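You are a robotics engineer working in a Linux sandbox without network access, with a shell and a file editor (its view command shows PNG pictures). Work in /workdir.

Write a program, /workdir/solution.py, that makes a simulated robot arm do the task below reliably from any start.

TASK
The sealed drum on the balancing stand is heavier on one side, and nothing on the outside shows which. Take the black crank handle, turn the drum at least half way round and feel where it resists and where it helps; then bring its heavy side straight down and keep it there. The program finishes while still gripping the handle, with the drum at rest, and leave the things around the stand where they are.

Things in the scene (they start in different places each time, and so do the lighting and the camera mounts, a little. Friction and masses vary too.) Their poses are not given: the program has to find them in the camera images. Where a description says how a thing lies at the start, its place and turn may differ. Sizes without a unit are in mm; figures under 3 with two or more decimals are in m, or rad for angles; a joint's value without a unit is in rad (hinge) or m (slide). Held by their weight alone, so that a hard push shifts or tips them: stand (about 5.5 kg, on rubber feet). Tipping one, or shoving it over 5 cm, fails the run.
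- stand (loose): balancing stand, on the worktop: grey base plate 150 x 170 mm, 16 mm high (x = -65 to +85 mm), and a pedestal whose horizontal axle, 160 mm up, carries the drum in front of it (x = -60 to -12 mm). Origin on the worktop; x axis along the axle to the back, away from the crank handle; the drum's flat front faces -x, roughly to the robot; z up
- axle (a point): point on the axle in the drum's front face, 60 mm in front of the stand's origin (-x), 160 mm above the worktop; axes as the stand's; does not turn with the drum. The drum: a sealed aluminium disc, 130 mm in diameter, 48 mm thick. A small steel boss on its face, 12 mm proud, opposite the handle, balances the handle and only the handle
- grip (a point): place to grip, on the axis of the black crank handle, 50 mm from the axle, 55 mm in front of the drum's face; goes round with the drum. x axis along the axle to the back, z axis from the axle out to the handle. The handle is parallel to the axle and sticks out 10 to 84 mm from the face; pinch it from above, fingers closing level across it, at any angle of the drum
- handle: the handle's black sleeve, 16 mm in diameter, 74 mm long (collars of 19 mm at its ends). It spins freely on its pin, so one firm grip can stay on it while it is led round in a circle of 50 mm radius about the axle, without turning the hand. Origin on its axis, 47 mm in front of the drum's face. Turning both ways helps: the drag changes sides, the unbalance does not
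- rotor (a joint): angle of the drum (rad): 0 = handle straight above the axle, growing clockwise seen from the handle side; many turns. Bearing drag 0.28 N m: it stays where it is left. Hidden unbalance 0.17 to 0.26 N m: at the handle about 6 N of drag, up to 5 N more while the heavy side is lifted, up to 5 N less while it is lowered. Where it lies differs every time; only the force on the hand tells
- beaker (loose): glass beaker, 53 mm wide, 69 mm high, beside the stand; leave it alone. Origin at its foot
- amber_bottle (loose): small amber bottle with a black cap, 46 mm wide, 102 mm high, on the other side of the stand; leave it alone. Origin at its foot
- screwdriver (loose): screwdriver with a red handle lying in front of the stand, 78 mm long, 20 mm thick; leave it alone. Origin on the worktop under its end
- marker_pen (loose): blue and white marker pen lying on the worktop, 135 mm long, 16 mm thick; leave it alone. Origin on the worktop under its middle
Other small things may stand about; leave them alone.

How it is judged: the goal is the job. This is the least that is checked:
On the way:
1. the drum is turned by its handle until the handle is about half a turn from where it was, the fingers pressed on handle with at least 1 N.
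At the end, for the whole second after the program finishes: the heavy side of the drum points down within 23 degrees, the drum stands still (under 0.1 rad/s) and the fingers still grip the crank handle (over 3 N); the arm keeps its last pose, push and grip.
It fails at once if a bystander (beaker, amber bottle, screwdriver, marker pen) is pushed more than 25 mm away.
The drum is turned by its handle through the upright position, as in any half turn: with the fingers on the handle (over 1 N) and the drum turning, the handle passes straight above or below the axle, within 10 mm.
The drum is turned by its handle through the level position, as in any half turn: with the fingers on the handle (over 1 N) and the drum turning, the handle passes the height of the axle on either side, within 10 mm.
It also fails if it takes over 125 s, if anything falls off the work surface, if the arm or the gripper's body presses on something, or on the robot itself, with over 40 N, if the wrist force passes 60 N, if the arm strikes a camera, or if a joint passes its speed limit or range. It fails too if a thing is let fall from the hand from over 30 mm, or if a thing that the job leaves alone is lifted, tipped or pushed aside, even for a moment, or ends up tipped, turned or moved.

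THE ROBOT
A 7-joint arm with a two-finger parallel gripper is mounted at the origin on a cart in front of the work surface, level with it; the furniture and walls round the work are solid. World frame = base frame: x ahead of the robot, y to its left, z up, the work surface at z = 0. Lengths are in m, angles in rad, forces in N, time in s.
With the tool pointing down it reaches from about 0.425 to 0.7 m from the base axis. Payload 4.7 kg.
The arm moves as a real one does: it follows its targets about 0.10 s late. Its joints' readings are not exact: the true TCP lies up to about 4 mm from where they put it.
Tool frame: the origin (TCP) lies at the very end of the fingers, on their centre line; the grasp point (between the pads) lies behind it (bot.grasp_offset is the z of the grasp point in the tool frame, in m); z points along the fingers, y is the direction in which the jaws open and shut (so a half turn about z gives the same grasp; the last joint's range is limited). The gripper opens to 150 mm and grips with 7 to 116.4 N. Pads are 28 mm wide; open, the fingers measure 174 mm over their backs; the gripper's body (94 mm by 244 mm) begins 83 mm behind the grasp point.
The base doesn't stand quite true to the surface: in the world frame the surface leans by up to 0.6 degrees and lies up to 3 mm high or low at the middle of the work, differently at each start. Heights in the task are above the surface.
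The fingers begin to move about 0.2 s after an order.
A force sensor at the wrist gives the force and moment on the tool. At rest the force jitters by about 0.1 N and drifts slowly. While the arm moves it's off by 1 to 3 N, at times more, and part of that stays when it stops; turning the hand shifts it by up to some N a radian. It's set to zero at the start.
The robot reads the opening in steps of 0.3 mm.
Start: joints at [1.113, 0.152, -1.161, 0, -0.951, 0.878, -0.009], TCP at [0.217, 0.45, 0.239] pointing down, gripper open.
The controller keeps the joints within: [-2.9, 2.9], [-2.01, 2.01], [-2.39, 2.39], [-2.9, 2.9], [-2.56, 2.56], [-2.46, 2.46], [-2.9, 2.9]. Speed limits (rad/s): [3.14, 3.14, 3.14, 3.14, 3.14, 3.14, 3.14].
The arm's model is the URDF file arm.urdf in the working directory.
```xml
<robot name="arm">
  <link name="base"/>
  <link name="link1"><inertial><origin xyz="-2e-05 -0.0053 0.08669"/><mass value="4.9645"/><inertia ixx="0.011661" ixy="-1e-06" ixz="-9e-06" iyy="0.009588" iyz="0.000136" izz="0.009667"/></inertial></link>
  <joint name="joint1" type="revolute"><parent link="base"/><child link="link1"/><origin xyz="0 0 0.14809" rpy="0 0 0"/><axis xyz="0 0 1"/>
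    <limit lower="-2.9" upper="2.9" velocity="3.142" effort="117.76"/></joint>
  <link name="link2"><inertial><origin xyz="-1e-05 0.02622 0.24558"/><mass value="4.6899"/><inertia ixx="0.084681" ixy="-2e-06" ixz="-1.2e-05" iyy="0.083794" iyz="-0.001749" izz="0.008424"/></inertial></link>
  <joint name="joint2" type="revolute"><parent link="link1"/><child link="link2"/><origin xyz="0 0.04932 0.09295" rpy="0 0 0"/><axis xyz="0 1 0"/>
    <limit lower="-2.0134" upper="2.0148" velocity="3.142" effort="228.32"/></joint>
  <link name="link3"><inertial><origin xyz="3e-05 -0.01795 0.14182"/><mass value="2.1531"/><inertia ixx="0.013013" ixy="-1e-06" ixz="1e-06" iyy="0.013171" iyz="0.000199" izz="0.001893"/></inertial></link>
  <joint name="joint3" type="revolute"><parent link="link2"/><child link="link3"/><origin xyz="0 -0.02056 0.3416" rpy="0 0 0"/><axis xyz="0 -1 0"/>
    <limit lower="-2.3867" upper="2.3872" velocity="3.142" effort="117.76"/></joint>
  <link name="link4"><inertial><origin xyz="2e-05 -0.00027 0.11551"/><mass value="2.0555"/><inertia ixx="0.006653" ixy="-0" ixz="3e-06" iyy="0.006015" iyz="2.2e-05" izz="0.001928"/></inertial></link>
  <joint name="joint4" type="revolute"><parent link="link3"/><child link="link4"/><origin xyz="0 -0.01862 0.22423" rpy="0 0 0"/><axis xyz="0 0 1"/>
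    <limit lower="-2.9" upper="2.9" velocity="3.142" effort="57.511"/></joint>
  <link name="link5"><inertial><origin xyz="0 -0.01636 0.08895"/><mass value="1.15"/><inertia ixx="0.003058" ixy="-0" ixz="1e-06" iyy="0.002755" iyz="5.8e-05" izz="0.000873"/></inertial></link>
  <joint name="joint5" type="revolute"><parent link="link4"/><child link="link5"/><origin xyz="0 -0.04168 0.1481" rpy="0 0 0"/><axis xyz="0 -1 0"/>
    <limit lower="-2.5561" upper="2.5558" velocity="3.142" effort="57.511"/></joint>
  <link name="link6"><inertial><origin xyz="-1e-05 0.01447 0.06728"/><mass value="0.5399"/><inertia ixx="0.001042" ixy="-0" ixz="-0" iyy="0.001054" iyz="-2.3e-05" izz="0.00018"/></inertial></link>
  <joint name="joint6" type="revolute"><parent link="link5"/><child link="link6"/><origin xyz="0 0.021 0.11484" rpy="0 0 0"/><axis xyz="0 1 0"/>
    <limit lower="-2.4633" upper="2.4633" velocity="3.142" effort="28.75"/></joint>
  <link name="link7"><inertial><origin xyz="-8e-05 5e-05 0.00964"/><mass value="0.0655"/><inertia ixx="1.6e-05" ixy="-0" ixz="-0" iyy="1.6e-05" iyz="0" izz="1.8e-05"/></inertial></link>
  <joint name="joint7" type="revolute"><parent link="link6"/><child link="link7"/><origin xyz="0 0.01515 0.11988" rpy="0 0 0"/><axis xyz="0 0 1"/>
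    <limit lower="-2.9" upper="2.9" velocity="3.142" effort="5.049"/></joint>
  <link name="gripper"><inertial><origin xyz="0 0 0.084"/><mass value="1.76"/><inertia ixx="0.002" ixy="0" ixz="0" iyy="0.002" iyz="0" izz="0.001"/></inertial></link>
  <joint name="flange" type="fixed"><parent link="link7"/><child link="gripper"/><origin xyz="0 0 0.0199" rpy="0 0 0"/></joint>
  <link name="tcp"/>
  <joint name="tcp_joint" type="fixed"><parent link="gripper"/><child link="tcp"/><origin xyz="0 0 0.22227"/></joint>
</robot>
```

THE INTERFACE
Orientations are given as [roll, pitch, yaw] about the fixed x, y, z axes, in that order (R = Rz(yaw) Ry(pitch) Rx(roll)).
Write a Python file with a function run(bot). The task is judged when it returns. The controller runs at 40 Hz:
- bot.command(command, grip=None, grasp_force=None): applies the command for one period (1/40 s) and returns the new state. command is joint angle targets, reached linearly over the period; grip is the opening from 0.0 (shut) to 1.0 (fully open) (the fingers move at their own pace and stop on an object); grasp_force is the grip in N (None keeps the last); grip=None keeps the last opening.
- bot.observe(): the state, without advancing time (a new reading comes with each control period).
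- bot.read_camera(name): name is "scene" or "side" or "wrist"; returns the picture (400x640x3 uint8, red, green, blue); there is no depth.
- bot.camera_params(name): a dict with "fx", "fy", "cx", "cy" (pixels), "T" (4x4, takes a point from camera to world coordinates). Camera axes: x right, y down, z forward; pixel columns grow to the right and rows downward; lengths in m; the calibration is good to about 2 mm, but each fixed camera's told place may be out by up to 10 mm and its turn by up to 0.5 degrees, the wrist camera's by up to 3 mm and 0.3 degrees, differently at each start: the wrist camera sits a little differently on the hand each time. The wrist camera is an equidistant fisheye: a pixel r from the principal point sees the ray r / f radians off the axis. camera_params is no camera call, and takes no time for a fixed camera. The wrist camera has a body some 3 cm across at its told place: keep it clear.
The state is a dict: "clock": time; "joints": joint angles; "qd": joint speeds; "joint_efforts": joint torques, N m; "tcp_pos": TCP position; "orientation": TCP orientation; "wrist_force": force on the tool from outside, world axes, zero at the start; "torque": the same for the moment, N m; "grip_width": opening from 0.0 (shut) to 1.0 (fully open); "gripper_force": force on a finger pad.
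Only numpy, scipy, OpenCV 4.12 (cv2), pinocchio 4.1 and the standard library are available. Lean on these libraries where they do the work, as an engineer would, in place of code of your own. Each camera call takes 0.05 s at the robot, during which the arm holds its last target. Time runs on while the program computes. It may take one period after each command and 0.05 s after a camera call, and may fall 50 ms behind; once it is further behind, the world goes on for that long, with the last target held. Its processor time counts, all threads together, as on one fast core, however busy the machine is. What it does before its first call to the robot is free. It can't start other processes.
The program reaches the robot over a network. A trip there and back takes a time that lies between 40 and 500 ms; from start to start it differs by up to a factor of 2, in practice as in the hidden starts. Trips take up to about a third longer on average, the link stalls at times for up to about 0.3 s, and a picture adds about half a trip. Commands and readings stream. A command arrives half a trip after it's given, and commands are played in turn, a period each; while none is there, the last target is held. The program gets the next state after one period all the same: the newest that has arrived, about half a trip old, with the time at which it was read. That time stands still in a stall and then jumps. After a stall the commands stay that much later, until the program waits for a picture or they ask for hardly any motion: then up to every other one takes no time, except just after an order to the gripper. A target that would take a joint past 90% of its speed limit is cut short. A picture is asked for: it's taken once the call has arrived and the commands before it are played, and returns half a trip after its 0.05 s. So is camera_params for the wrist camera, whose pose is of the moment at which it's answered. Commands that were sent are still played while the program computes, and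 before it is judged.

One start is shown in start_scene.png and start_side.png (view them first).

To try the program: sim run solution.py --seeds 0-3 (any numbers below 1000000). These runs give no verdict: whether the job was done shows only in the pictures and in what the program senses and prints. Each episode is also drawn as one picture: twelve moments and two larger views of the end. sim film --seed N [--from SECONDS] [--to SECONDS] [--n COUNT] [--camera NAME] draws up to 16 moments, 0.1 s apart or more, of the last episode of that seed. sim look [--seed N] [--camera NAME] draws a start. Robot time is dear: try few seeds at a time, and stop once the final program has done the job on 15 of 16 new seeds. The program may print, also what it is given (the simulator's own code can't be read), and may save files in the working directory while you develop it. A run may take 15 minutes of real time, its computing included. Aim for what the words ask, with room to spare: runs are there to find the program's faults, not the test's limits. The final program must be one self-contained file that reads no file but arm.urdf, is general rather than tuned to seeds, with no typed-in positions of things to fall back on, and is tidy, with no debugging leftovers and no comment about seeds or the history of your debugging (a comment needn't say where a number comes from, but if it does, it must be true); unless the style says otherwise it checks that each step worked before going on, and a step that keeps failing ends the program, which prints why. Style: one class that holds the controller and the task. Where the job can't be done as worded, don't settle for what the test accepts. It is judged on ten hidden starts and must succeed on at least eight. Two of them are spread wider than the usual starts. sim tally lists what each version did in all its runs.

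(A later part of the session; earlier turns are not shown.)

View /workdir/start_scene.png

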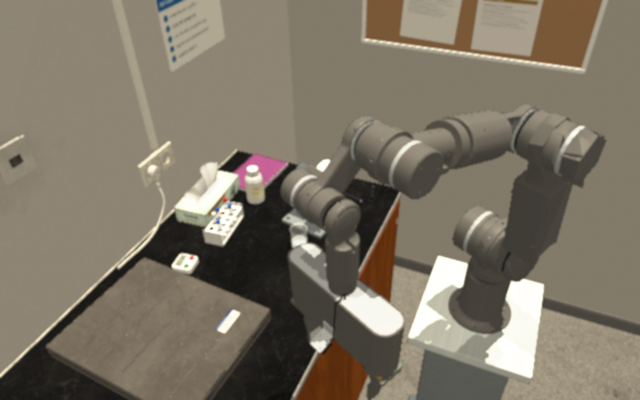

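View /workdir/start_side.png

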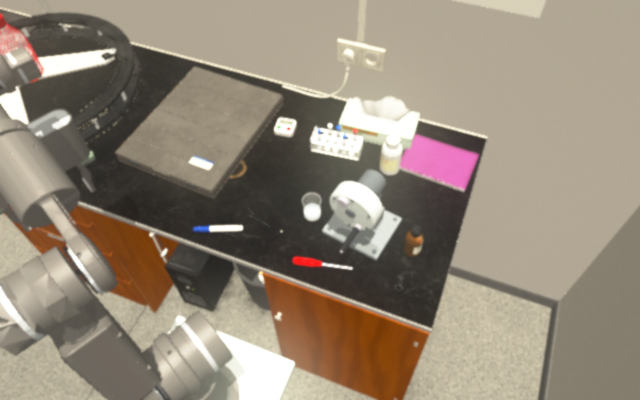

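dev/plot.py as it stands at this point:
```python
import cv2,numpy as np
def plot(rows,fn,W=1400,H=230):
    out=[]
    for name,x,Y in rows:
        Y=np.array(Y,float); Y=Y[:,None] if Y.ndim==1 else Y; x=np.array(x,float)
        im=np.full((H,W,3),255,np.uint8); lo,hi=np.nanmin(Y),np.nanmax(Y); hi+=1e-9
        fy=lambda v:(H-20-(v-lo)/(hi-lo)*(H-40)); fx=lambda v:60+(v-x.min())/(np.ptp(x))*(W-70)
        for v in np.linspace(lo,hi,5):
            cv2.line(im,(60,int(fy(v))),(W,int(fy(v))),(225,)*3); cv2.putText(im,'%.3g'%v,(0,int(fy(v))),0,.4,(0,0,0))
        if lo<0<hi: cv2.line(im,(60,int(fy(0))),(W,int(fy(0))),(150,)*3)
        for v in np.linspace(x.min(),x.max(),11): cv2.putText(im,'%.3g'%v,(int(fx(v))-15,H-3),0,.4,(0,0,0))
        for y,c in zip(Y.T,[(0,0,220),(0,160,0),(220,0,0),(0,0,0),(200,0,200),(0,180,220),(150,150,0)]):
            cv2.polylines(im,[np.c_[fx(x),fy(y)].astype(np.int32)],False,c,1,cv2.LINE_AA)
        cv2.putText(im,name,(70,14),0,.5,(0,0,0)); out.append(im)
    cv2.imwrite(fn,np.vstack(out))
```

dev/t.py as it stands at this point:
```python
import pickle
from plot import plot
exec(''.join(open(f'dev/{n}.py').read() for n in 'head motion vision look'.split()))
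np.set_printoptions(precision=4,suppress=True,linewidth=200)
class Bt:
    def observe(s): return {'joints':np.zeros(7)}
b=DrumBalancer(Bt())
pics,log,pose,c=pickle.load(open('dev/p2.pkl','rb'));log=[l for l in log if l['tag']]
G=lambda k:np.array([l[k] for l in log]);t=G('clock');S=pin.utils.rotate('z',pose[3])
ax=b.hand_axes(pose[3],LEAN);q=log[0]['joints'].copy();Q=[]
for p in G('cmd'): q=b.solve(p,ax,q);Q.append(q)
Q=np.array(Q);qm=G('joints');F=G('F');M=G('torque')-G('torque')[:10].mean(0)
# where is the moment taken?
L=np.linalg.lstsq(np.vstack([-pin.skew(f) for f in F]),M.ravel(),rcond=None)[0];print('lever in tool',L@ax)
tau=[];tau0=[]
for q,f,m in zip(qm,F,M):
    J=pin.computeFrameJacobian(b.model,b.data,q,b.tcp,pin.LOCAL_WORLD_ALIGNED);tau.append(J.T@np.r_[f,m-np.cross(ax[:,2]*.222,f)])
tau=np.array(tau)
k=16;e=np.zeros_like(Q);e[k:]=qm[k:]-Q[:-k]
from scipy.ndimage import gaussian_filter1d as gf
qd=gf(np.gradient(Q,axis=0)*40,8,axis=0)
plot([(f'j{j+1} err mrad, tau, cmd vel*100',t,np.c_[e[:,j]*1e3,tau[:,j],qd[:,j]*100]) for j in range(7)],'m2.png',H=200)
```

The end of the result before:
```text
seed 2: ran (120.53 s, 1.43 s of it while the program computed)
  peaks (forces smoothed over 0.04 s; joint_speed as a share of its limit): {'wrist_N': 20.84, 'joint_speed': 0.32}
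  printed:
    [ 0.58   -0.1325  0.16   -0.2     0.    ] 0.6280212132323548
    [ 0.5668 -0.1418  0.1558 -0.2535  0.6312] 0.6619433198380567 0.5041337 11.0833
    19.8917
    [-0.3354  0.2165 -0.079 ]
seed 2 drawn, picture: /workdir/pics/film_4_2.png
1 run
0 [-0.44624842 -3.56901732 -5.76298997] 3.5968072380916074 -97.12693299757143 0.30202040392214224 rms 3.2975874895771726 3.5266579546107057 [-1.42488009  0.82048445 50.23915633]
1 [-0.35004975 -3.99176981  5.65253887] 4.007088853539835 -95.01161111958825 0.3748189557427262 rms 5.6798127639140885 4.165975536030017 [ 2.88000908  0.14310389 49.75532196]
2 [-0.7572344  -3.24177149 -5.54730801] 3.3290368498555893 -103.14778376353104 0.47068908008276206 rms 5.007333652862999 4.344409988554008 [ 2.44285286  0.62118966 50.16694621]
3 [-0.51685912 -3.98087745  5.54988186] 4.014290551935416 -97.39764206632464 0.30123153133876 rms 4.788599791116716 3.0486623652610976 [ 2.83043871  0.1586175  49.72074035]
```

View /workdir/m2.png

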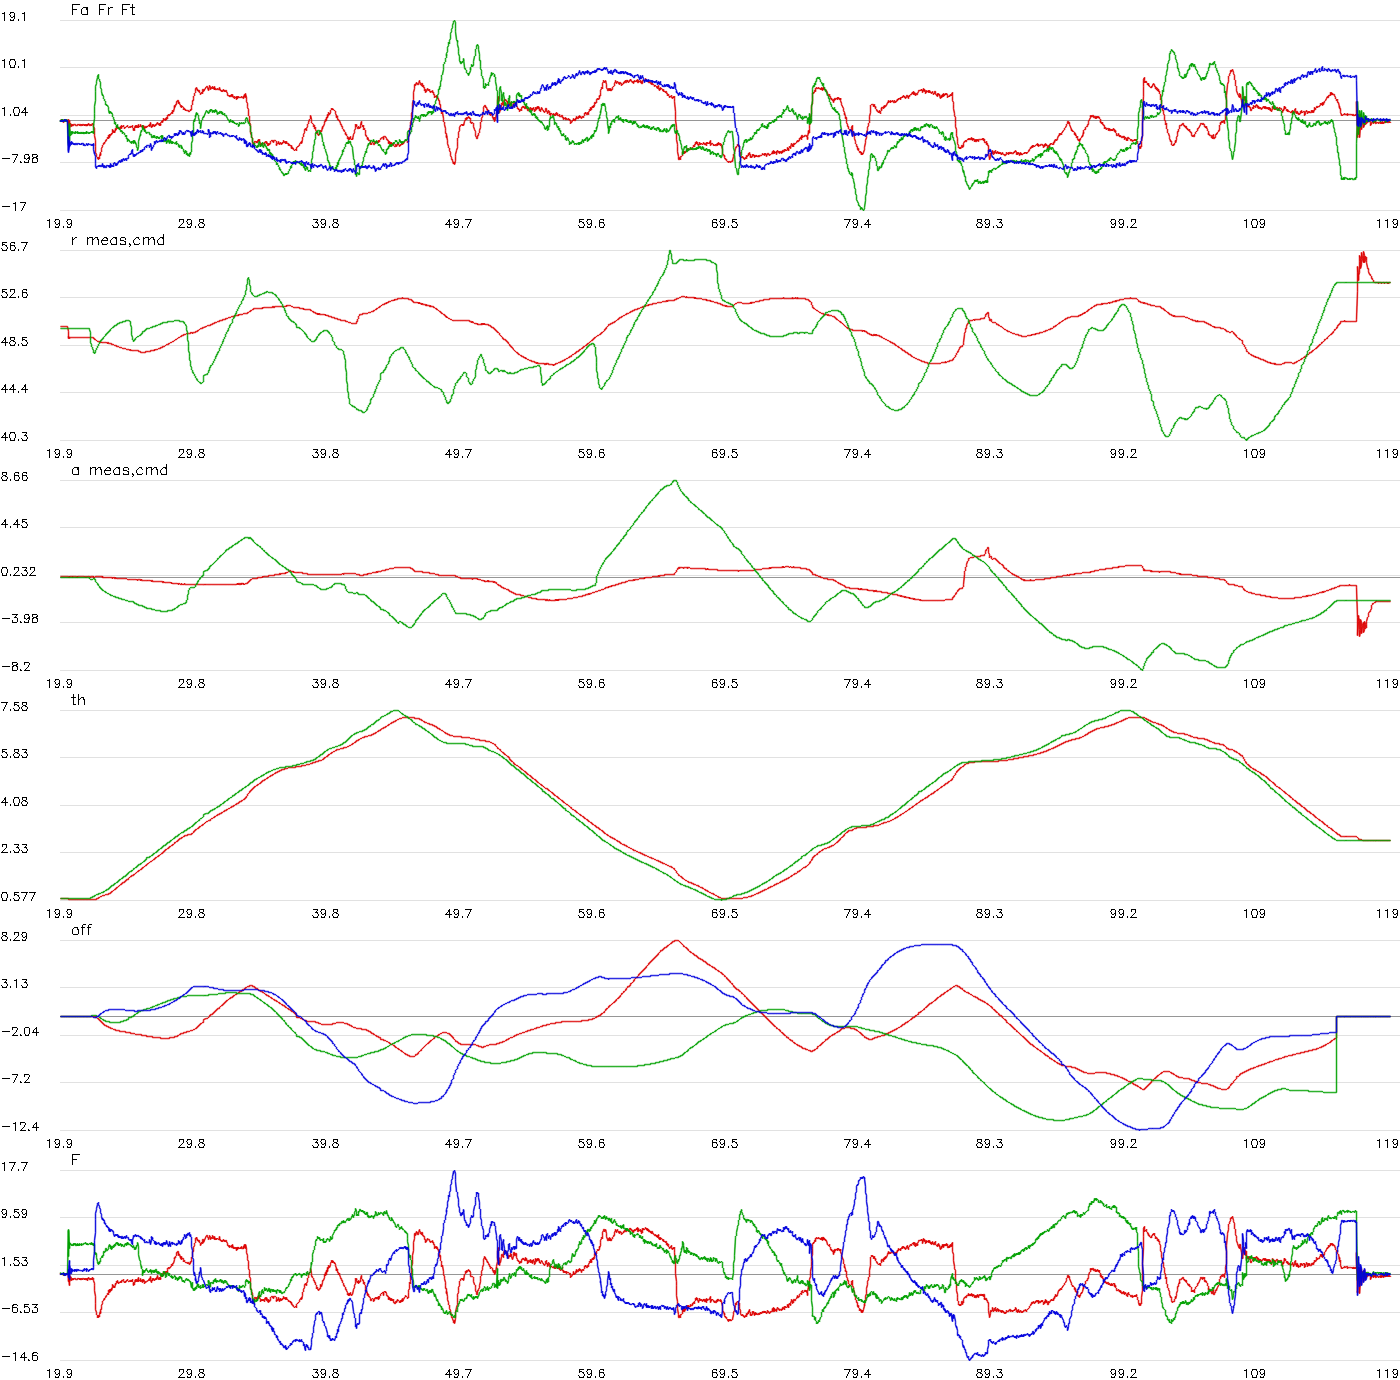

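```bash
cd /workdir; cp dev/p2.pkl dev/s2.pkl; cat > dev/t4.py <<'E'
import pickle
from plot import plot
from scipy.ndimage import gaussian_filter1d as gf
exec(''.join(open(f'dev/{n}.py').read() for n in 'head motion vision look'.split()))
np.set_printoptions(precision=4,suppress=True,linewidth=200)
class Bt:
    def observe(s): return {'joints':np.zeros(7)}
b=DrumBalancer(Bt())
pics,log,pose,c=pickle.load(open('dev/s2.pkl','rb'));log=[l for l in log if l['tag'] and l['clock']>(0)]
G=lambda k:np.array([l[k] for l in log]);S=pin.utils.rotate('z',pose[3])
ax=b.hand_axes(pose[3],LEAN);q=log[0]['joints'].copy()
for l in log: q=b.solve(l['cmd'],ax,q);l['q']=q
M0=G('torque')[:10].mean(0)
log=[l for l in log if 70<l['clock']<116];t=G('clock')
Q=G('q');qm=G('joints');F=G('F');M=G('torque')-M0
tau=[]
for q,f,m in zip(qm,F,M):
    J=pin.computeFrameJacobian(b.model,b.data,q,b.tcp,pin.LOCAL_WORLD_ALIGNED);tau.append(J.T@np.r_[f,m-np.cross(ax[:,2]*.242,f)])
tau=np.array(tau);eff=G('joint_efforts')
tc=np.arange(len(t))/40; off=np.median(t-tc)
e=np.array([np.interp(t-off-.4,tc,Q[:,j]) for j in range(7)]).T-qm
g=np.array([pin.computeGeneralizedGravity(b.model,b.data,q).copy() for q in qm])
v=G('qd')
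plot([(f'j{j+1} cmd-q mrad, eff-g, eff-g+ext, vel*100, ext-g',t,np.c_[e[:,j]*1e3,(eff-g)[:,j],(eff-g+tau)[:,j],v[:,j]*100,np.clip((tau-g)[:,j],-15,15)]) for j in range(6)]+[('F',t,F@S),('ori',t,np.unwrap(G('orientation'),axis=0)-G('orientation')[0]),('M at grasp',t,(M-np.cross(ax[:,2]*.229,F))@S)],'m2.png',H=180)
E
python dev/t4.py
```

View /workdir/m2.png

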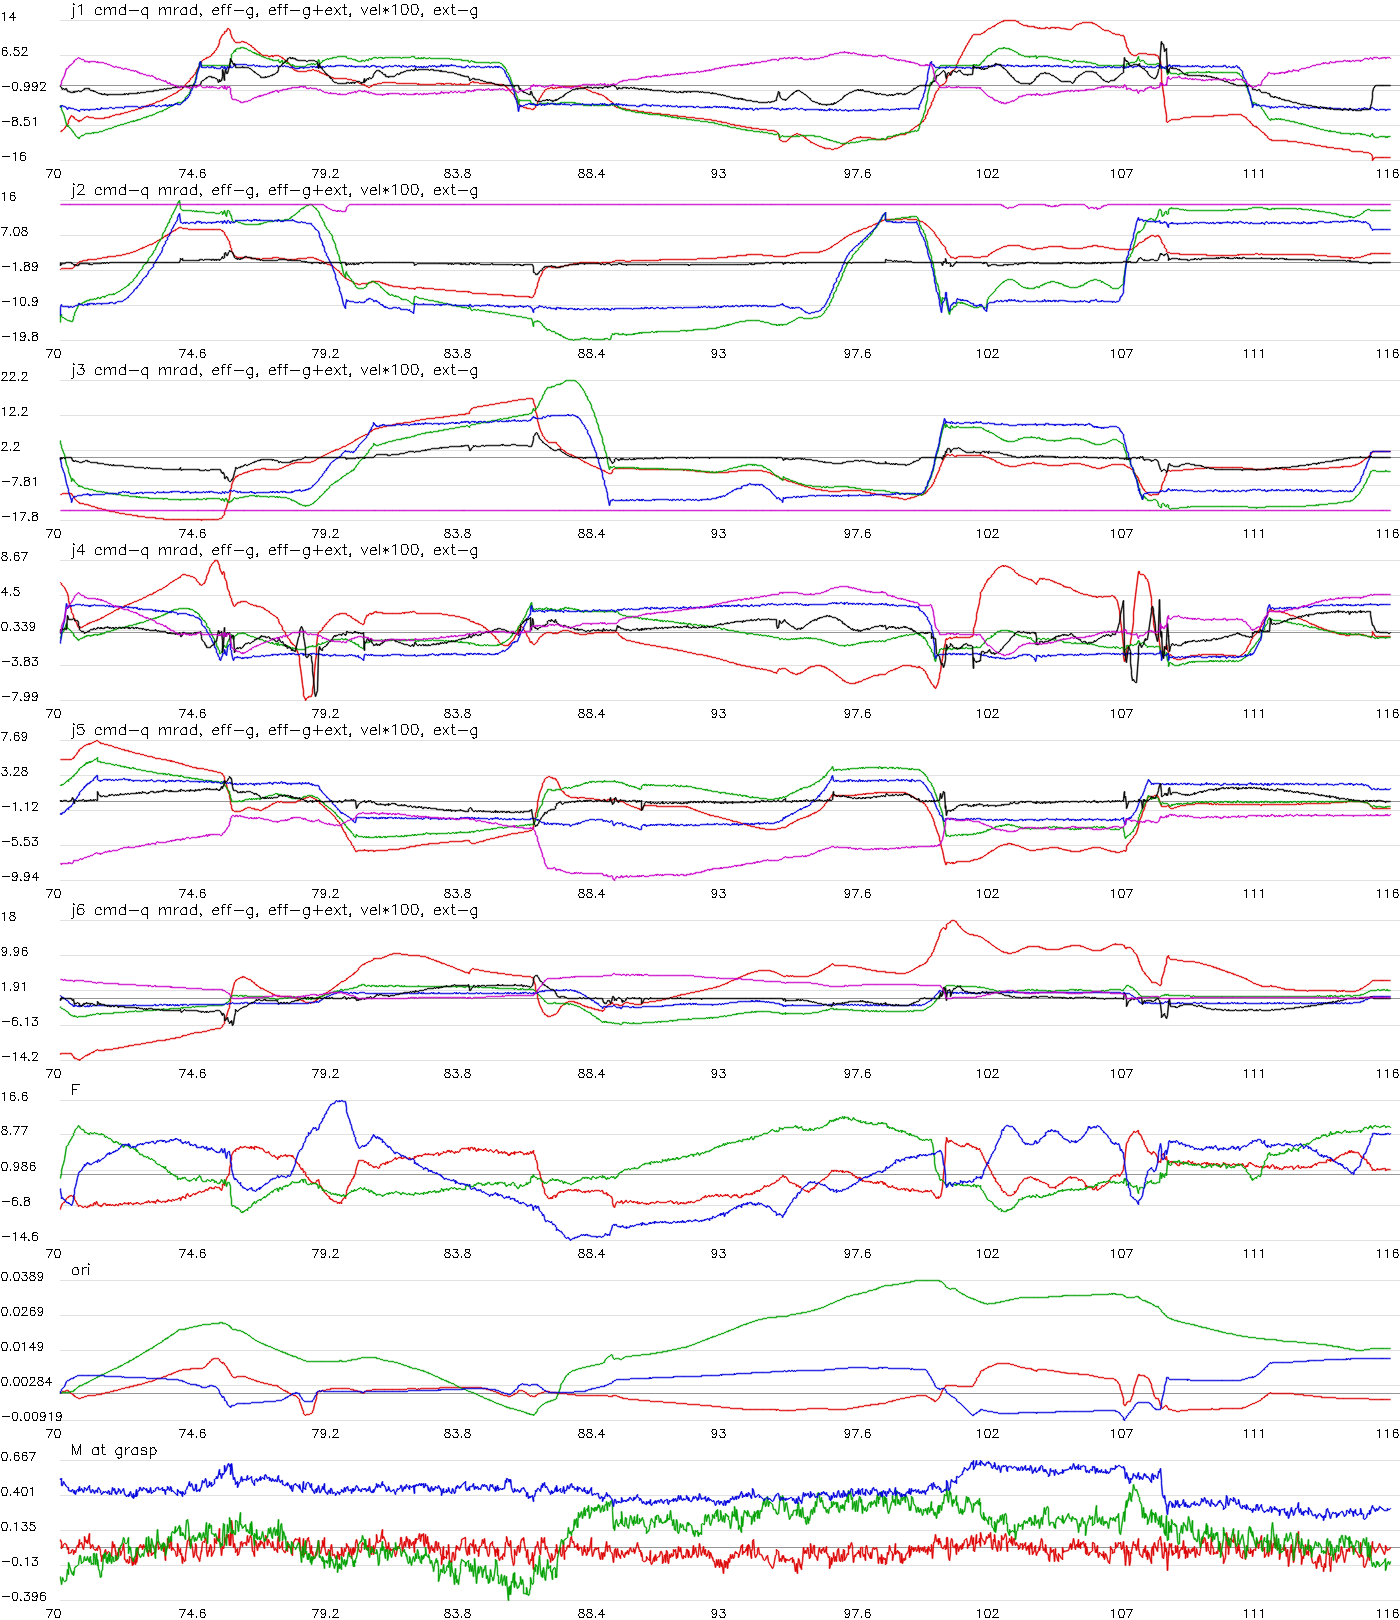

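```bash
cd /workdir; cat > dev/t5.py <<'E'
src=open('dev/t4.py').read().split('plot([(f')[0]
rows=[]
for a,z in((22,46),(46,70),(70,94),(94,116)):
    exec(src.replace("70<l['clock']<116",f"{a}<l['clock']<{z}"))
    fr=np.array([4,10,10,2.5,2.5,1.3,.2]);lim=b.model.effortLimit
    rows+=[('|tau|/limit % j1..j7',t,np.minimum(abs(gf(tau,2,axis=0))/lim*100,8)),('e2 e3 e5 e6 |F|',t,np.c_[e[:,[1,2,4,5]]*1e3,np.linalg.norm(F,axis=1)])]
plot(rows,'m2.png',H=200)
E
python dev/t5.py
```

View /workdir/m2.png

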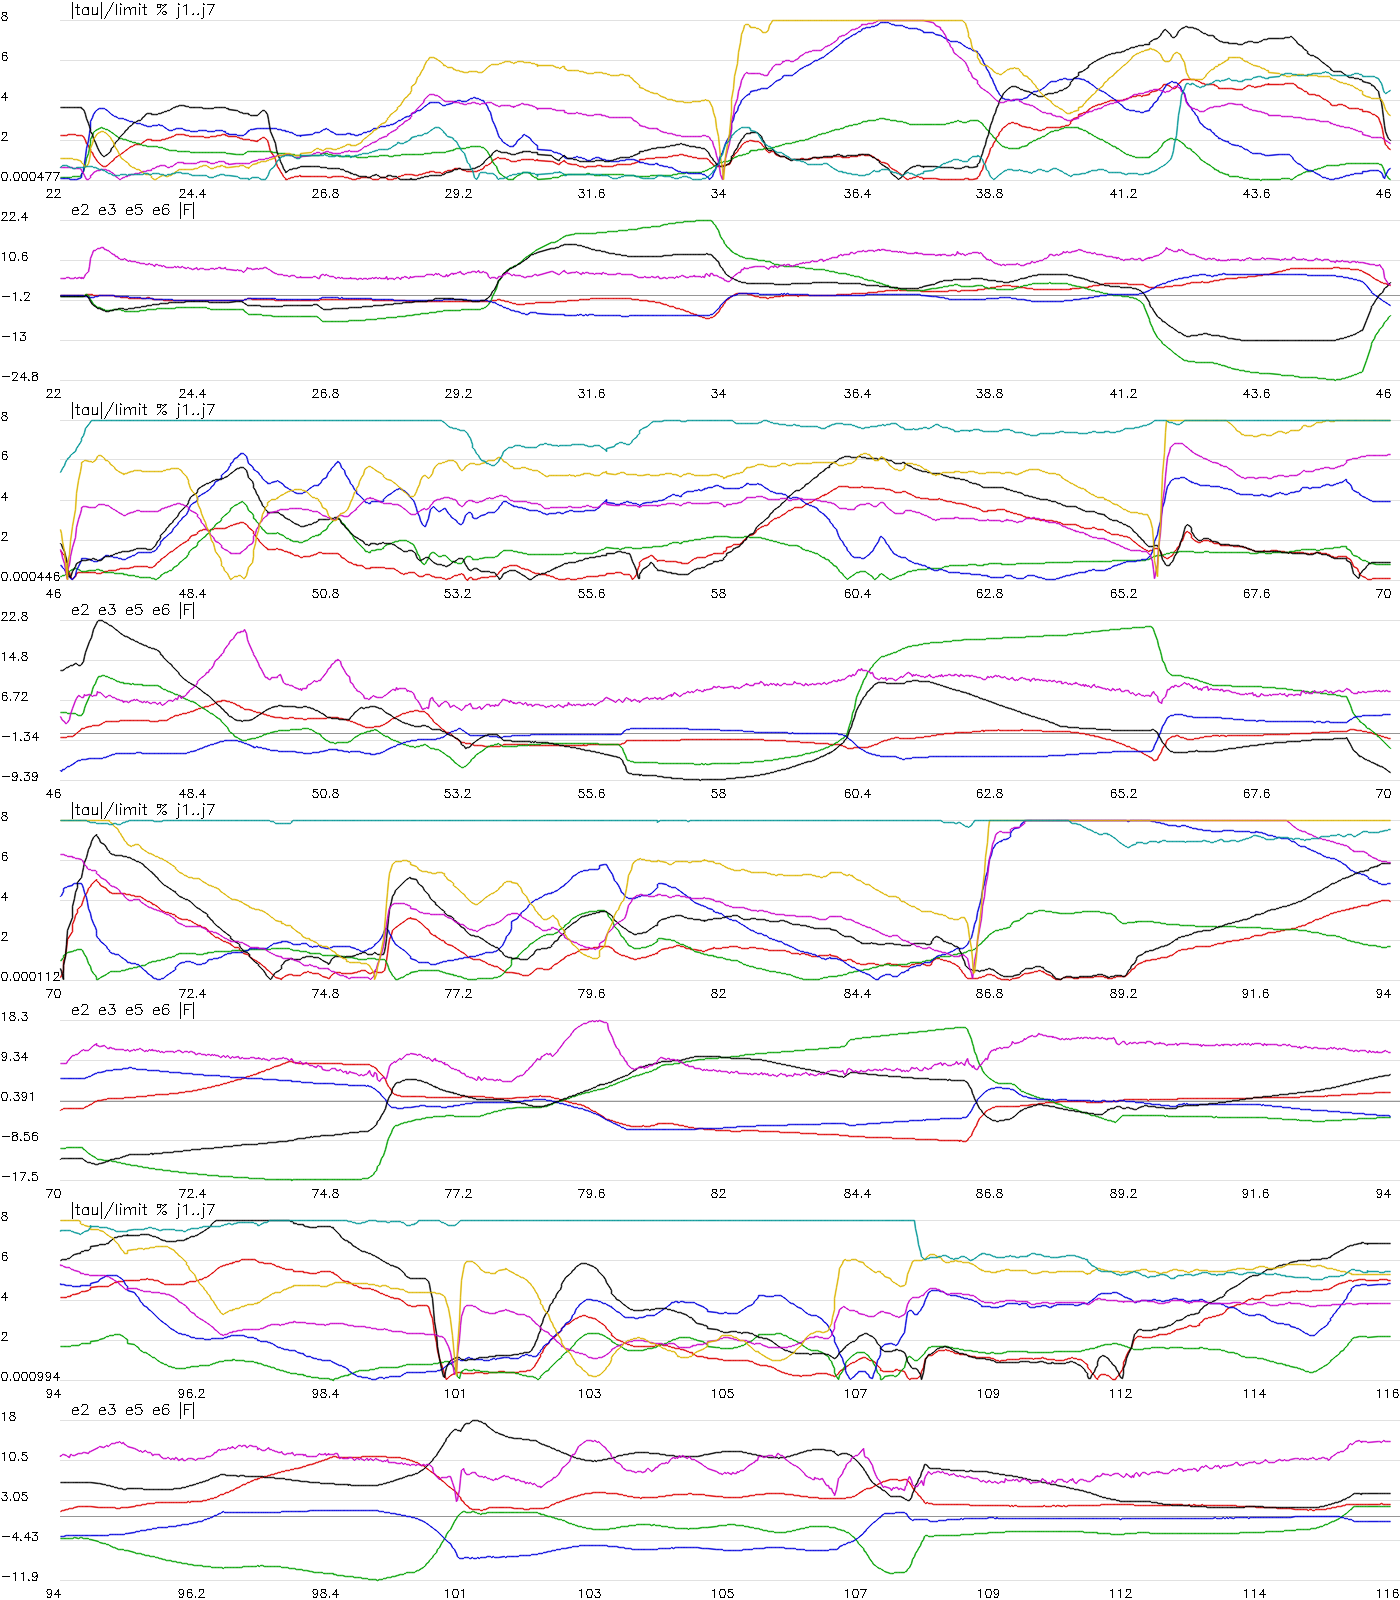

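```bash
cd /workdir; cat > dev/fake.py <<'E'
import numpy as np, pinocchio as pin
class Fake:
    """quasi-static arm with friction, play and a gated integrator, holding a crank"""
    grasp_offset=-0.0115
    def __init__(s,q,c,S,th,delta,U,trip,rng,s0):
        s.m=pin.buildModelFromUrdf('arm.urdf');s.d=s.m.createData();s.f=s.m.getFrameId('tcp');s.rng=rng
        s.kp=s.m.effortLimit*np.array([10,12,15,12,12,11,11.]);s.fr=np.array([4,10,10,2.5,2.5,1.3,.2])*rng.uniform(.85,1.15,7)
        s.play=np.array([5,3,3,4.5,4,5,9])*1e-3;s.kg=8*s.kp
        g=pin.computeGeneralizedGravity(s.m,s.d,q).copy()
        s.ql=q.copy();s.qm=q+np.sign(g)*(abs(g)>.01)*s.play+g/s.kg;s.I=s.kp*(s.qm-q)+s.fr*s0
        s.c,s.S,s.th,s.delta,s.U=c,S,th,delta,U;s.qc=q.copy();s.t=20.;s.gate=1;s.pitch=None
        s.n=round((trip+.1)*40);s.cmds=[q.copy()]*s.n;s.F=np.zeros(3);s.hist=[];s.grip=0;s.v=np.zeros(7);s.kin()
    def kin(s):
        pin.framesForwardKinematics(s.m,s.d,s.ql);M=s.d.oMf[s.f];s.p=M.translation.copy();s.R=M.rotation.copy()
    def observe(s):
        return dict(clock=s.t,joints=s.ql.copy(),qd=s.v,tcp_pos=s.p,wrist_force=s.F+s.rng.normal(0,.25,3),gripper_force=30.,grip_width=.102)
    def command(s,q,**k):
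        s.cmds.append(q.copy());new=s.cmds.pop(0);vc=(new-s.qc)*40
        J=pin.computeFrameJacobian(s.m,s.d,s.ql,s.f,pin.LOCAL_WORLD_ALIGNED);g=pin.computeGeneralizedGravity(s.m,s.d,s.ql).copy()
        if s.pitch is None: s.pitch=0;s.R0=s.R
        Jl=s.S.T@J[:3];Jr=s.S.T@J[3:];q0=s.ql.copy();p0=(s.p-s.c)@s.S;w0=pin.log3(s.R@s.R0.T)@s.S;dt=1e-3
        s.grip=min(1,s.grip+.05)
        for i in range(25):
            s.qc=s.qc+vc*dt;dq=s.ql-q0;sn,cs=np.sin(s.th),np.cos(s.th)
            F=12000*s.grip*(np.array([0,-.05*sn,.05*cs])-p0-Jl@dq);w=w0+Jr@dq
            s.pitch=min(max(s.pitch,w[1]-.015),w[1]+.015)
            ext=F@Jl+np.array([0,20*(s.pitch-w[1]),-40*w[2]])@Jr
            x=s.qm-s.ql;tg=s.kg*(x-np.minimum(np.maximum(x,-s.play),s.play))
            T=s.kp*(s.qc-s.qm+.04*vc)+s.I+g-tg
            s.qm=s.qm+dt*(T-np.minimum(np.maximum(T,-s.fr),s.fr))/(.04*s.kp)
            s.ql=s.ql+dt*(tg-g+ext)/(.012*s.kp)
            s.I=s.I+dt*s.gate*s.kp*(s.qc-s.ql)/.25
            td=.05*(F[1]*cs+F[2]*sn)+s.U*np.sin(s.th+s.delta)
            s.th+=dt*(td-min(max(td,-.28),.28))/.04
        s.gate+=.2*((np.linalg.norm(F)<5.7)-s.gate)
        s.v=(s.ql-q0)*40;s.F=s.S@F;s.t+=.025;s.kin();s.hist.append(np.r_[s.t,s.th,F])
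        return s.observe()
def risk(H):
    """share of the stand's holding power used: tip back, tip forward, slide"""
    th=H[:,1];fx,fy,fz=(-H[:,2:5]).T;z=.16+.05*np.cos(th);y=-.05*np.sin(th)
    back=(.19*fz+z*fx)/3.5;fwd=(-.064*fz-z*fx)/3.2
    N=np.maximum(28-(.19*fz+z*fx)/.126,1);slide=np.hypot((fy*.19+fx*y)/.126,fx/2)/(.95*N)
    return back,fwd,slide
E
cat > dev/crank.py <<'E'
    # ------------------------------------------------------------------ cranking

    def start_cranking(self, centre, axes):
        """Take the circle the TCP is to follow from the cameras; the arm refines it while turning."""
        self.centre, self.axes = centre, axes
        self.hand = self.forward(self.target)[1]
        self.circle = np.array([0, 0, CRANK_RADIUS, 0, 0, 0])
        self.circle_cov = np.diag([0.003, 0.003, 0.0003, 0.001, 0.001, 0.0004]) ** 2
        self.angle = 0.0
        self.felt = np.zeros(3)
        self.give = np.zeros(2)
        self.speed = 0.0
        self.path_joints = self.target.copy()
        self.friction_lead = np.zeros(7)
        self.track_handle()
        self.aim = self.angle

    def track_handle(self):
        """Update the drum angle, the circle and the smoothed force from the newest reading."""
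        x, y, z = (self.state["tcp_pos"] - self.centre) @ self.axes - np.r_[0, self.circle[:2]]
        moved = self.wrap(np.arctan2(-y, z) - self.angle)
        self.angle += moved
        sin, cos = np.sin(self.angle), np.cos(self.angle)
        rows = np.array([[-sin, cos, 1, 0, 0, 0], [0, 0, 0, 1, -sin, cos]])
        gaps = np.array([np.hypot(y, z) - self.circle[2], x - rows[1] @ self.circle])
        self.circle_cov += np.diag([1, 1, 0, 1, 0, 0]) * 0.0005 ** 2 * abs(moved)
        noise = 0.0002 ** 2 / np.clip(abs(moved), 1e-4, 0.05)
        gain = self.circle_cov @ rows.T @ np.linalg.inv(rows @ self.circle_cov @ rows.T + noise * np.eye(2))
        self.circle += gain @ gaps
        self.circle_cov -= gain @ rows @ self.circle_cov
        self.felt += PAR['filt'] * (self.force() @ self.axes - self.felt)

    def crank_step(self, speed):
        """One period of leading the handle round, giving way along the axle and the spoke."""
        spoke = self.spoke(self.angle)
        wanted = np.array([PAR['ax0'] - PAR['axl'] * self.felt[2], PAR['down'] * spoke[2]])
        strain = np.array([self.felt[0], self.felt @ spoke]) - wanted
        self.give += DT * (np.array([PAR['ga'], PAR['gr']]) * 1e-3 * strain - PAR['leak'] * self.give)
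        speed *= np.clip((PAR['slow'] - abs(strain[1])) / 7, 0.2, 1)
        self.speed += np.clip(speed - self.speed, -0.5 * DT, 0.5 * DT)
        self.aim += self.speed * DT

        spoke = self.spoke(self.aim)
        give = self.give + PAR['P'] * 1e-3 * strain
        point = (np.r_[self.circle[3:] @ np.r_[1, spoke[1:]] + give[0], self.circle[:2]]
                 + (self.circle[2] + give[1]) * spoke)
        self.path_joints = self.solve(self.centre + self.axes @ point, self.hand, self.path_joints)
        ahead = point + self.speed * DT * CRANK_RADIUS * self.spoke(self.aim + np.pi / 2)
        rates = (self.solve(self.centre + self.axes @ ahead, self.hand, self.path_joints) - self.path_joints) / DT
        self.friction_lead += 0.15 * (PAR['ff'] * JOINT_SLACK * np.tanh(rates / PAR['eps']) - self.friction_lead)
        self.send(self.path_joints + self.friction_lead)
        self.track_handle()

E
cat > dev/tune.py <<'E'
import os;os.environ['OMP_NUM_THREADS']='1'
import sys;sys.path.insert(0,'dev')
from fake import *
from plot import plot
exec(''.join(open(f'dev/{n}.py').read() for n in 'head motion vision look crank'.split()))
JOINT_SLACK=np.array([3.3,3.7,5.5,3.6,3.6,4,0])*1e-3
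BASE=dict(filt=.25,ax0=0,axl=0,down=0,ga=.2,gr=.2,leak=.2,slow=14,P=.05,ff=1,eps=.001,w=.33)
def one(a):
    global PAR
    par,seed=a;PAR=dict(BASE,**par);rng=np.random.default_rng(seed)
    class Bt:
        def observe(s): return {'joints':np.zeros(7)}
    b=DrumBalancer(Bt());yaw=rng.uniform(-.4,.4);S=pin.utils.rotate('z',yaw);c=np.array([rng.uniform(.42,.53),rng.uniform(-.22,0),.148]);th=rng.uniform(0,6.3)
    ax=b.hand_axes(yaw,LEAN);p=c+.05*S@b.spoke(np.array(th));q=b.plan(np.r_[p[:2],.28],ax);q1=b.solve(p+[0,0,.005],ax,q,20);q=b.solve(p,ax,q1,5)
    err=rng.normal(0,.04);ct=p+S@[0,rng.normal(0,.002),0]-.05*S@b.spoke(np.array(th+err))
    f=Fake(q,ct,pin.utils.rotate('z',yaw+rng.normal(0,.008)),th+err,rng.uniform(0,6.3),rng.uniform(.17,.26),rng.uniform(.25,.55),rng,np.sign(q-q1))
    b=DrumBalancer(f);b.hold(1.5);b.start_cranking(c,S)
    for d in (1,-1):
        a0=b.angle
        while d*(b.angle-a0)<6.6 and f.t<100: b.crank_step(d*PAR['w'])
    H=np.array(f.hist);fr=-H[:,3]*np.sin(H[:,1])+H[:,4]*np.cos(H[:,1])
    return np.r_[[r.max() for r in risk(H)],abs(fr).max(),abs(H[:,2]).max(),f.t-20],H
if __name__=='__main__':
    from multiprocessing import Pool
    np.set_printoptions(precision=2,suppress=True,linewidth=200)
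    with Pool(4) as P:
        for par in eval(sys.argv[1]):
            R=P.map(one,[(par,s) for s in range(8)]);r=np.array([x[0] for x in R]);print(par,'mean',r.mean(0),'max',r.max(0),flush=True)
    plot([('Fa Fr Ft th',H[:,0],np.c_[H[:,2],-H[:,3]*np.sin(H[:,1])+H[:,4]*np.cos(H[:,1]),-H[:,3]*np.cos(H[:,1])-H[:,4]*np.sin(H[:,1]),H[:,1]%6.283]) for _,H in R[:6]],'m2.png')
E
time python dev/tune.py "[dict(ff=0),dict(ff=.5),dict(ga=0,gr=0,P=0),dict(ga=0,gr=0,P=0,ff=0),dict(down=5),dict(down=5,axl=.3),dict(gr=.35,ga=.35),dict(P=.15),dict(leak=.6),{}]"
```

View /workdir/m2.png

```text
{'ff': 0} mean [ 0.72  0.31  2.21 17.89  9.56 52.14] max [ 0.94  0.43  6.88 23.65 11.73 58.9 ]
{'ff': 0.5} mean [ 0.72  0.31  3.27 17.44 10.42 51.53] max [ 1.    0.45 15.79 23.66 16.63 58.58]
{'ga': 0, 'gr': 0, 'P': 0} mean [ 0.67  0.31  0.93 27.47 16.82 75.84] max [ 0.9   0.57  1.99 44.07 20.02 80.  ]
{'ga': 0, 'gr': 0, 'P': 0, 'ff': 0} mean [ 0.93  0.25  4.57 28.22 16.63 77.74] max [ 1.46  0.38 12.03 32.91 21.61 80.  ]
{'down': 5} mean [ 0.47  0.37  0.86 21.89 10.45 50.93] max [ 0.64  0.5   1.08 28.25 14.12 53.17]
{'down': 5, 'axl': 0.3} mean [ 0.49  0.31  0.97 23.86 11.29 52.87] max [ 0.84  0.42  2.38 30.62 15.74 56.93]
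{'gr': 0.35, 'ga': 0.35} mean [ 0.65  0.37  1.27 16.21  8.72 48.6 ] max [ 0.84  0.51  1.92 20.32 12.07 52.4 ]
{'P': 0.15} mean [ 0.67  0.32  1.57 15.44  8.46 50.27] max [ 0.93  0.38  4.62 21.48  9.88 54.02]
{'leak': 0.6} mean [ 0.63  0.33  0.96 16.85 11.46 54.22] max [ 0.91  0.54  1.45 22.3  17.7  56.48]
{} mean [ 0.68  0.3   2.27 17.47 10.16 51.64] max [ 0.92  0.39  8.37 24.08 11.5  55.85]

real	0m52.622s
user	2m59.931s
sys	0m0.196s
```

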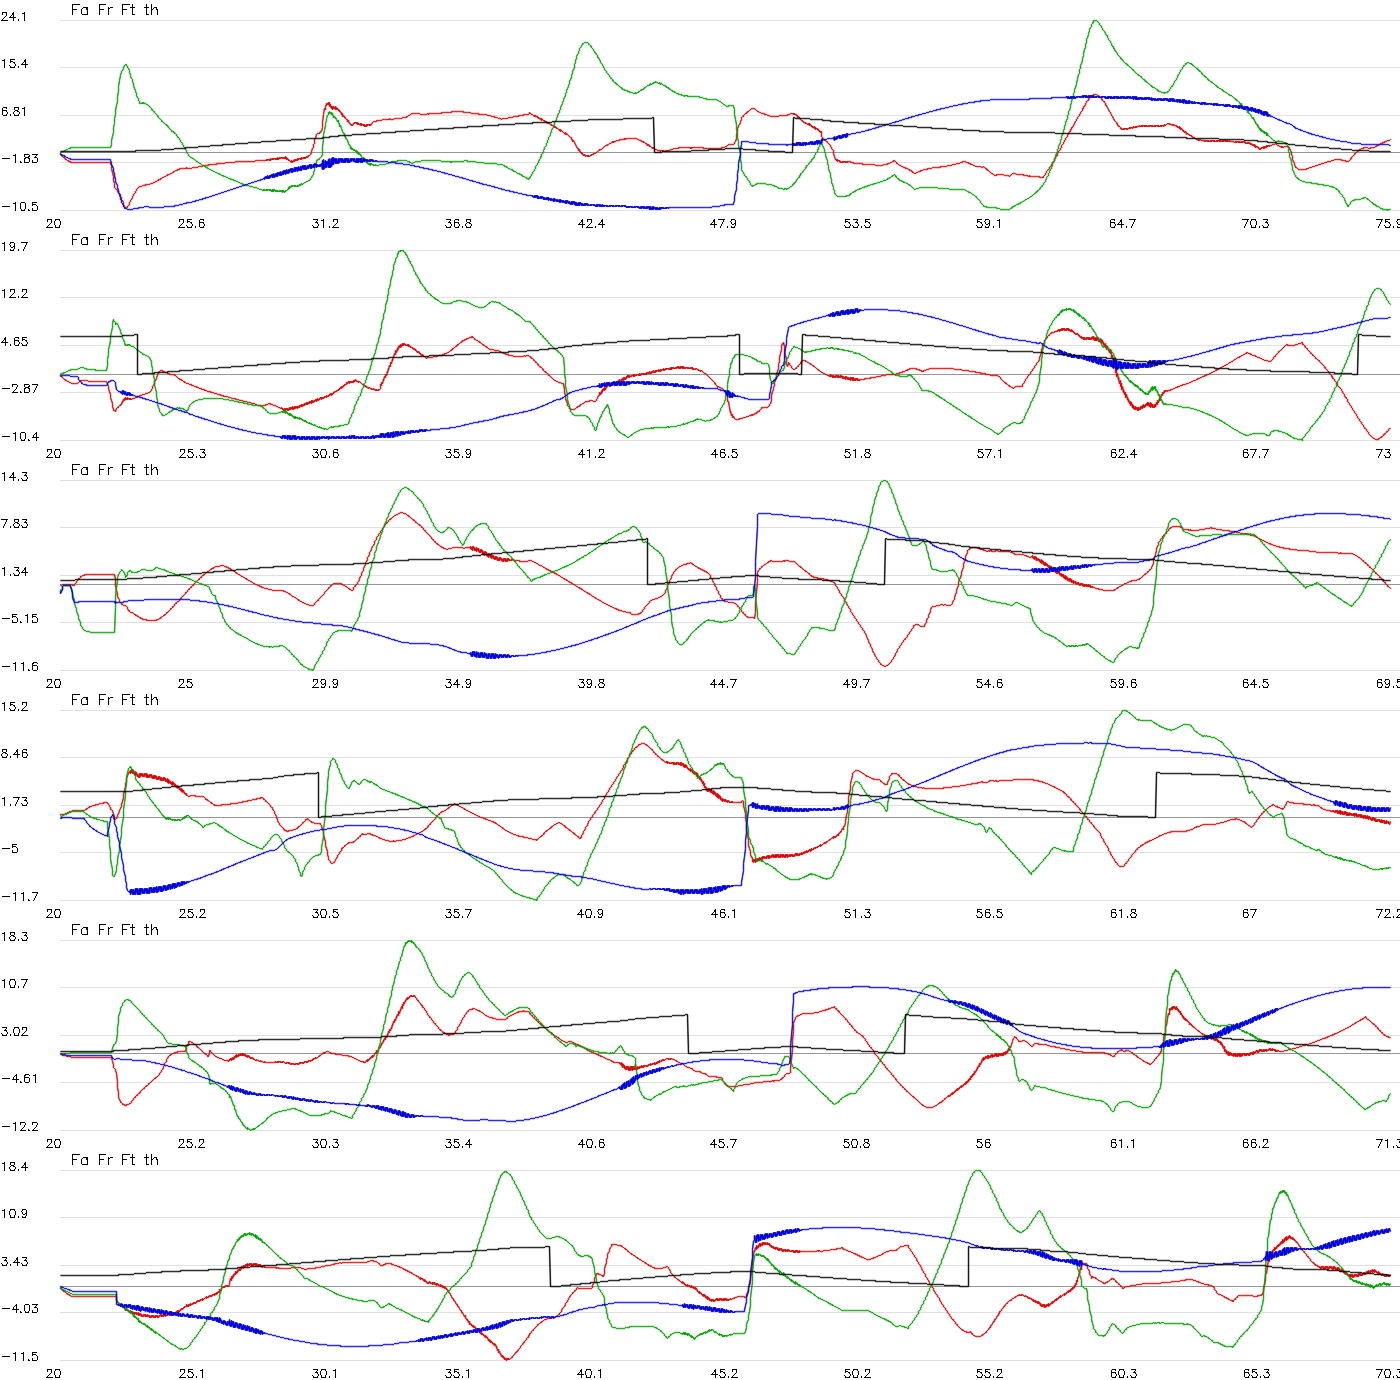

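```bash
cd /workdir; python - <<'E'
s=open('dev/crank.py').read()
i=s.index('    def crank_step')
s=s[:i]+'''    def crank_step(self, speed):
        spoke = self.spoke(self.angle)
        wanted = np.array([PAR['ax0'] - PAR['axl'] * self.felt[2], PAR['down'] * spoke[2]])
        strain = np.array([self.felt[0], self.felt @ spoke]) - wanted
        self.give += DT * (np.array([PAR['ga'], PAR['gr']]) * 1e-3 * strain - PAR['leak'] * self.give)
        speed *= np.clip((PAR['slow'] - abs(strain[1])) / 7, 0.2, 1) * (1 - PAR['top'] * np.cos(self.aim) ** 4)
        self.speed += np.clip(speed - self.speed, -0.5 * DT, 0.5 * DT)
        self.aim += self.speed * DT
        lag = self.aim - self.angle - 0.55 * self.speed
        self.lag += DT / PAR['tl'] * (lag - self.lag)
        now = self.aim - PAR['lin'] * self.lag
        spoke = self.spoke(now)
        give = self.give + PAR['P'] * 1e-3 * strain
        point = (np.r_[self.circle[3:] @ np.r_[1, spoke[1:]] + give[0], self.circle[:2]]
                 + (self.circle[2] + give[1]) * spoke
                 + (self.aim - now) * CRANK_RADIUS * self.spoke(now + np.pi / 2) * [1, 1, PAR['vz']])
        self.path_joints = self.solve(self.centre + self.axes @ point, self.hand, self.path_joints)
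        ahead = point + self.speed * DT * CRANK_RADIUS * self.spoke(self.aim - PAR['fl'] * self.lag + np.pi / 2)
        rates = (self.solve(self.centre + self.axes @ ahead, self.hand, self.path_joints) - self.path_joints) / DT
        self.friction_lead += 0.15 * (PAR['ff'] * JOINT_SLACK * np.tanh(rates / PAR['eps']) - self.friction_lead)
        self.send(self.path_joints + self.friction_lead)
        self.track_handle()
'''
s=s.replace("self.speed = 0.0","self.speed = self.lag = 0.0")
open('dev/crank.py','w').write(s)
E
sed -i "s/^BASE=.*/BASE=dict(filt=.25,ax0=0,axl=0,down=4,ga=.25,gr=.3,leak=.2,slow=14,P=.1,ff=1,eps=.001,w=.28,top=0,tl=.7,lin=0,vz=1,fl=0)/" dev/tune.py
time python dev/tune.py "[{},dict(ff=0),dict(fl=1),dict(lin=1,fl=1),dict(lin=1,ff=0),dict(lin=1,vz=.3,fl=1),dict(lin=1,vz=.3,ff=0),dict(lin=1,vz=0,fl=1),dict(top=.5,w=.34),dict(top=.5,w=.34,ff=0),dict(gr=.5,P=.2),dict(gr=.5,P=.2,ff=0),dict(leak=.05),dict(down=7),dict(ax0=2),dict(ax0=-2),dict(lin=1,vz=.3,fl=1,gr=.4,P=.15,down=6)]"
```

```text
{} mean [ 0.49  0.35  0.8  16.43  8.49 55.2 ] max [ 0.63  0.45  0.99 20.96 11.36 56.78]
{'ff': 0} mean [ 0.56  0.35  0.91 16.84  8.03 55.62] max [ 0.68  0.49  1.11 24.78 12.67 62.5 ]
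{'fl': 1} mean [ 0.48  0.3   0.77 15.59  8.46 54.85] max [ 0.62  0.37  0.98 19.91 11.36 56.63]
{'lin': 1, 'fl': 1} mean [ 0.49  0.33  0.74 14.34  8.36 54.02] max [ 0.69  0.42  1.13 19.84 11.34 55.4 ]
{'lin': 1, 'ff': 0} mean [ 0.54  0.32  0.83 15.7   7.43 54.72] max [ 0.61  0.41  1.11 24.75 12.68 59.68]
{'lin': 1, 'vz': 0.3, 'fl': 1} mean [ 0.46  0.34  0.82 16.57  8.5  55.66] max [ 0.63  0.53  1.08 21.16 11.56 56.93]
{'lin': 1, 'vz': 0.3, 'ff': 0} mean [ 0.56  0.32  0.88 20.19  9.34 56.41] max [ 0.62  0.42  1.31 29.13 12.59 58.9 ]
{'lin': 1, 'vz': 0, 'fl': 1} mean [ 0.76  0.44 10.9  35.78 16.24 64.26] max [ 1.76  0.83 46.07 70.83 31.07 71.05]
{'top': 0.5, 'w': 0.34} mean [ 0.47  0.36  0.74 15.98  8.21 58.58] max [ 0.66  0.46  0.98 19.77 11.22 61.23]
{'top': 0.5, 'w': 0.34, 'ff': 0} mean [ 0.54  0.33  0.83 15.6   7.62 58.96] max [ 0.69  0.45  1.05 24.1  12.5  66.3 ]
{'gr': 0.5, 'P': 0.2} mean [ 0.47  0.32  0.74 15.81  8.18 53.56] max [ 0.58  0.42  0.83 22.29 12.07 55.18]
{'gr': 0.5, 'P': 0.2, 'ff': 0} mean [ 0.53  0.31  0.8  15.5   7.57 53.88] max [ 0.67  0.38  0.98 24.13 12.35 58.18]
{'leak': 0.05} mean [ 0.48  0.39  0.9  16.58  8.7  55.51] max [ 0.69  0.5   1.13 19.98 12.04 57.63]
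{'down': 7} mean [ 0.41  0.34  0.72 18.73  8.73 55.48] max [ 0.56  0.47  0.85 22.79 12.2  59.15]
{'ax0': 2} mean [ 0.38  0.44  0.71 15.89  8.84 55.02] max [ 0.48  0.56  0.87 20.36 11.08 57.5 ]
{'ax0': -2} mean [ 0.54  0.28  0.85 16.24  8.82 55.17] max [ 0.61  0.4   1.07 21.38 11.61 58.78]
{'lin': 1, 'vz': 0.3, 'fl': 1, 'gr': 0.4, 'P': 0.15, 'down': 6} mean [ 0.42  0.29  0.78 18.4   8.12 54.74] max [ 0.57  0.43  1.04 23.42 12.14 55.58]

real	1m48.426s
user	6m18.079s
sys	0m0.204s
```

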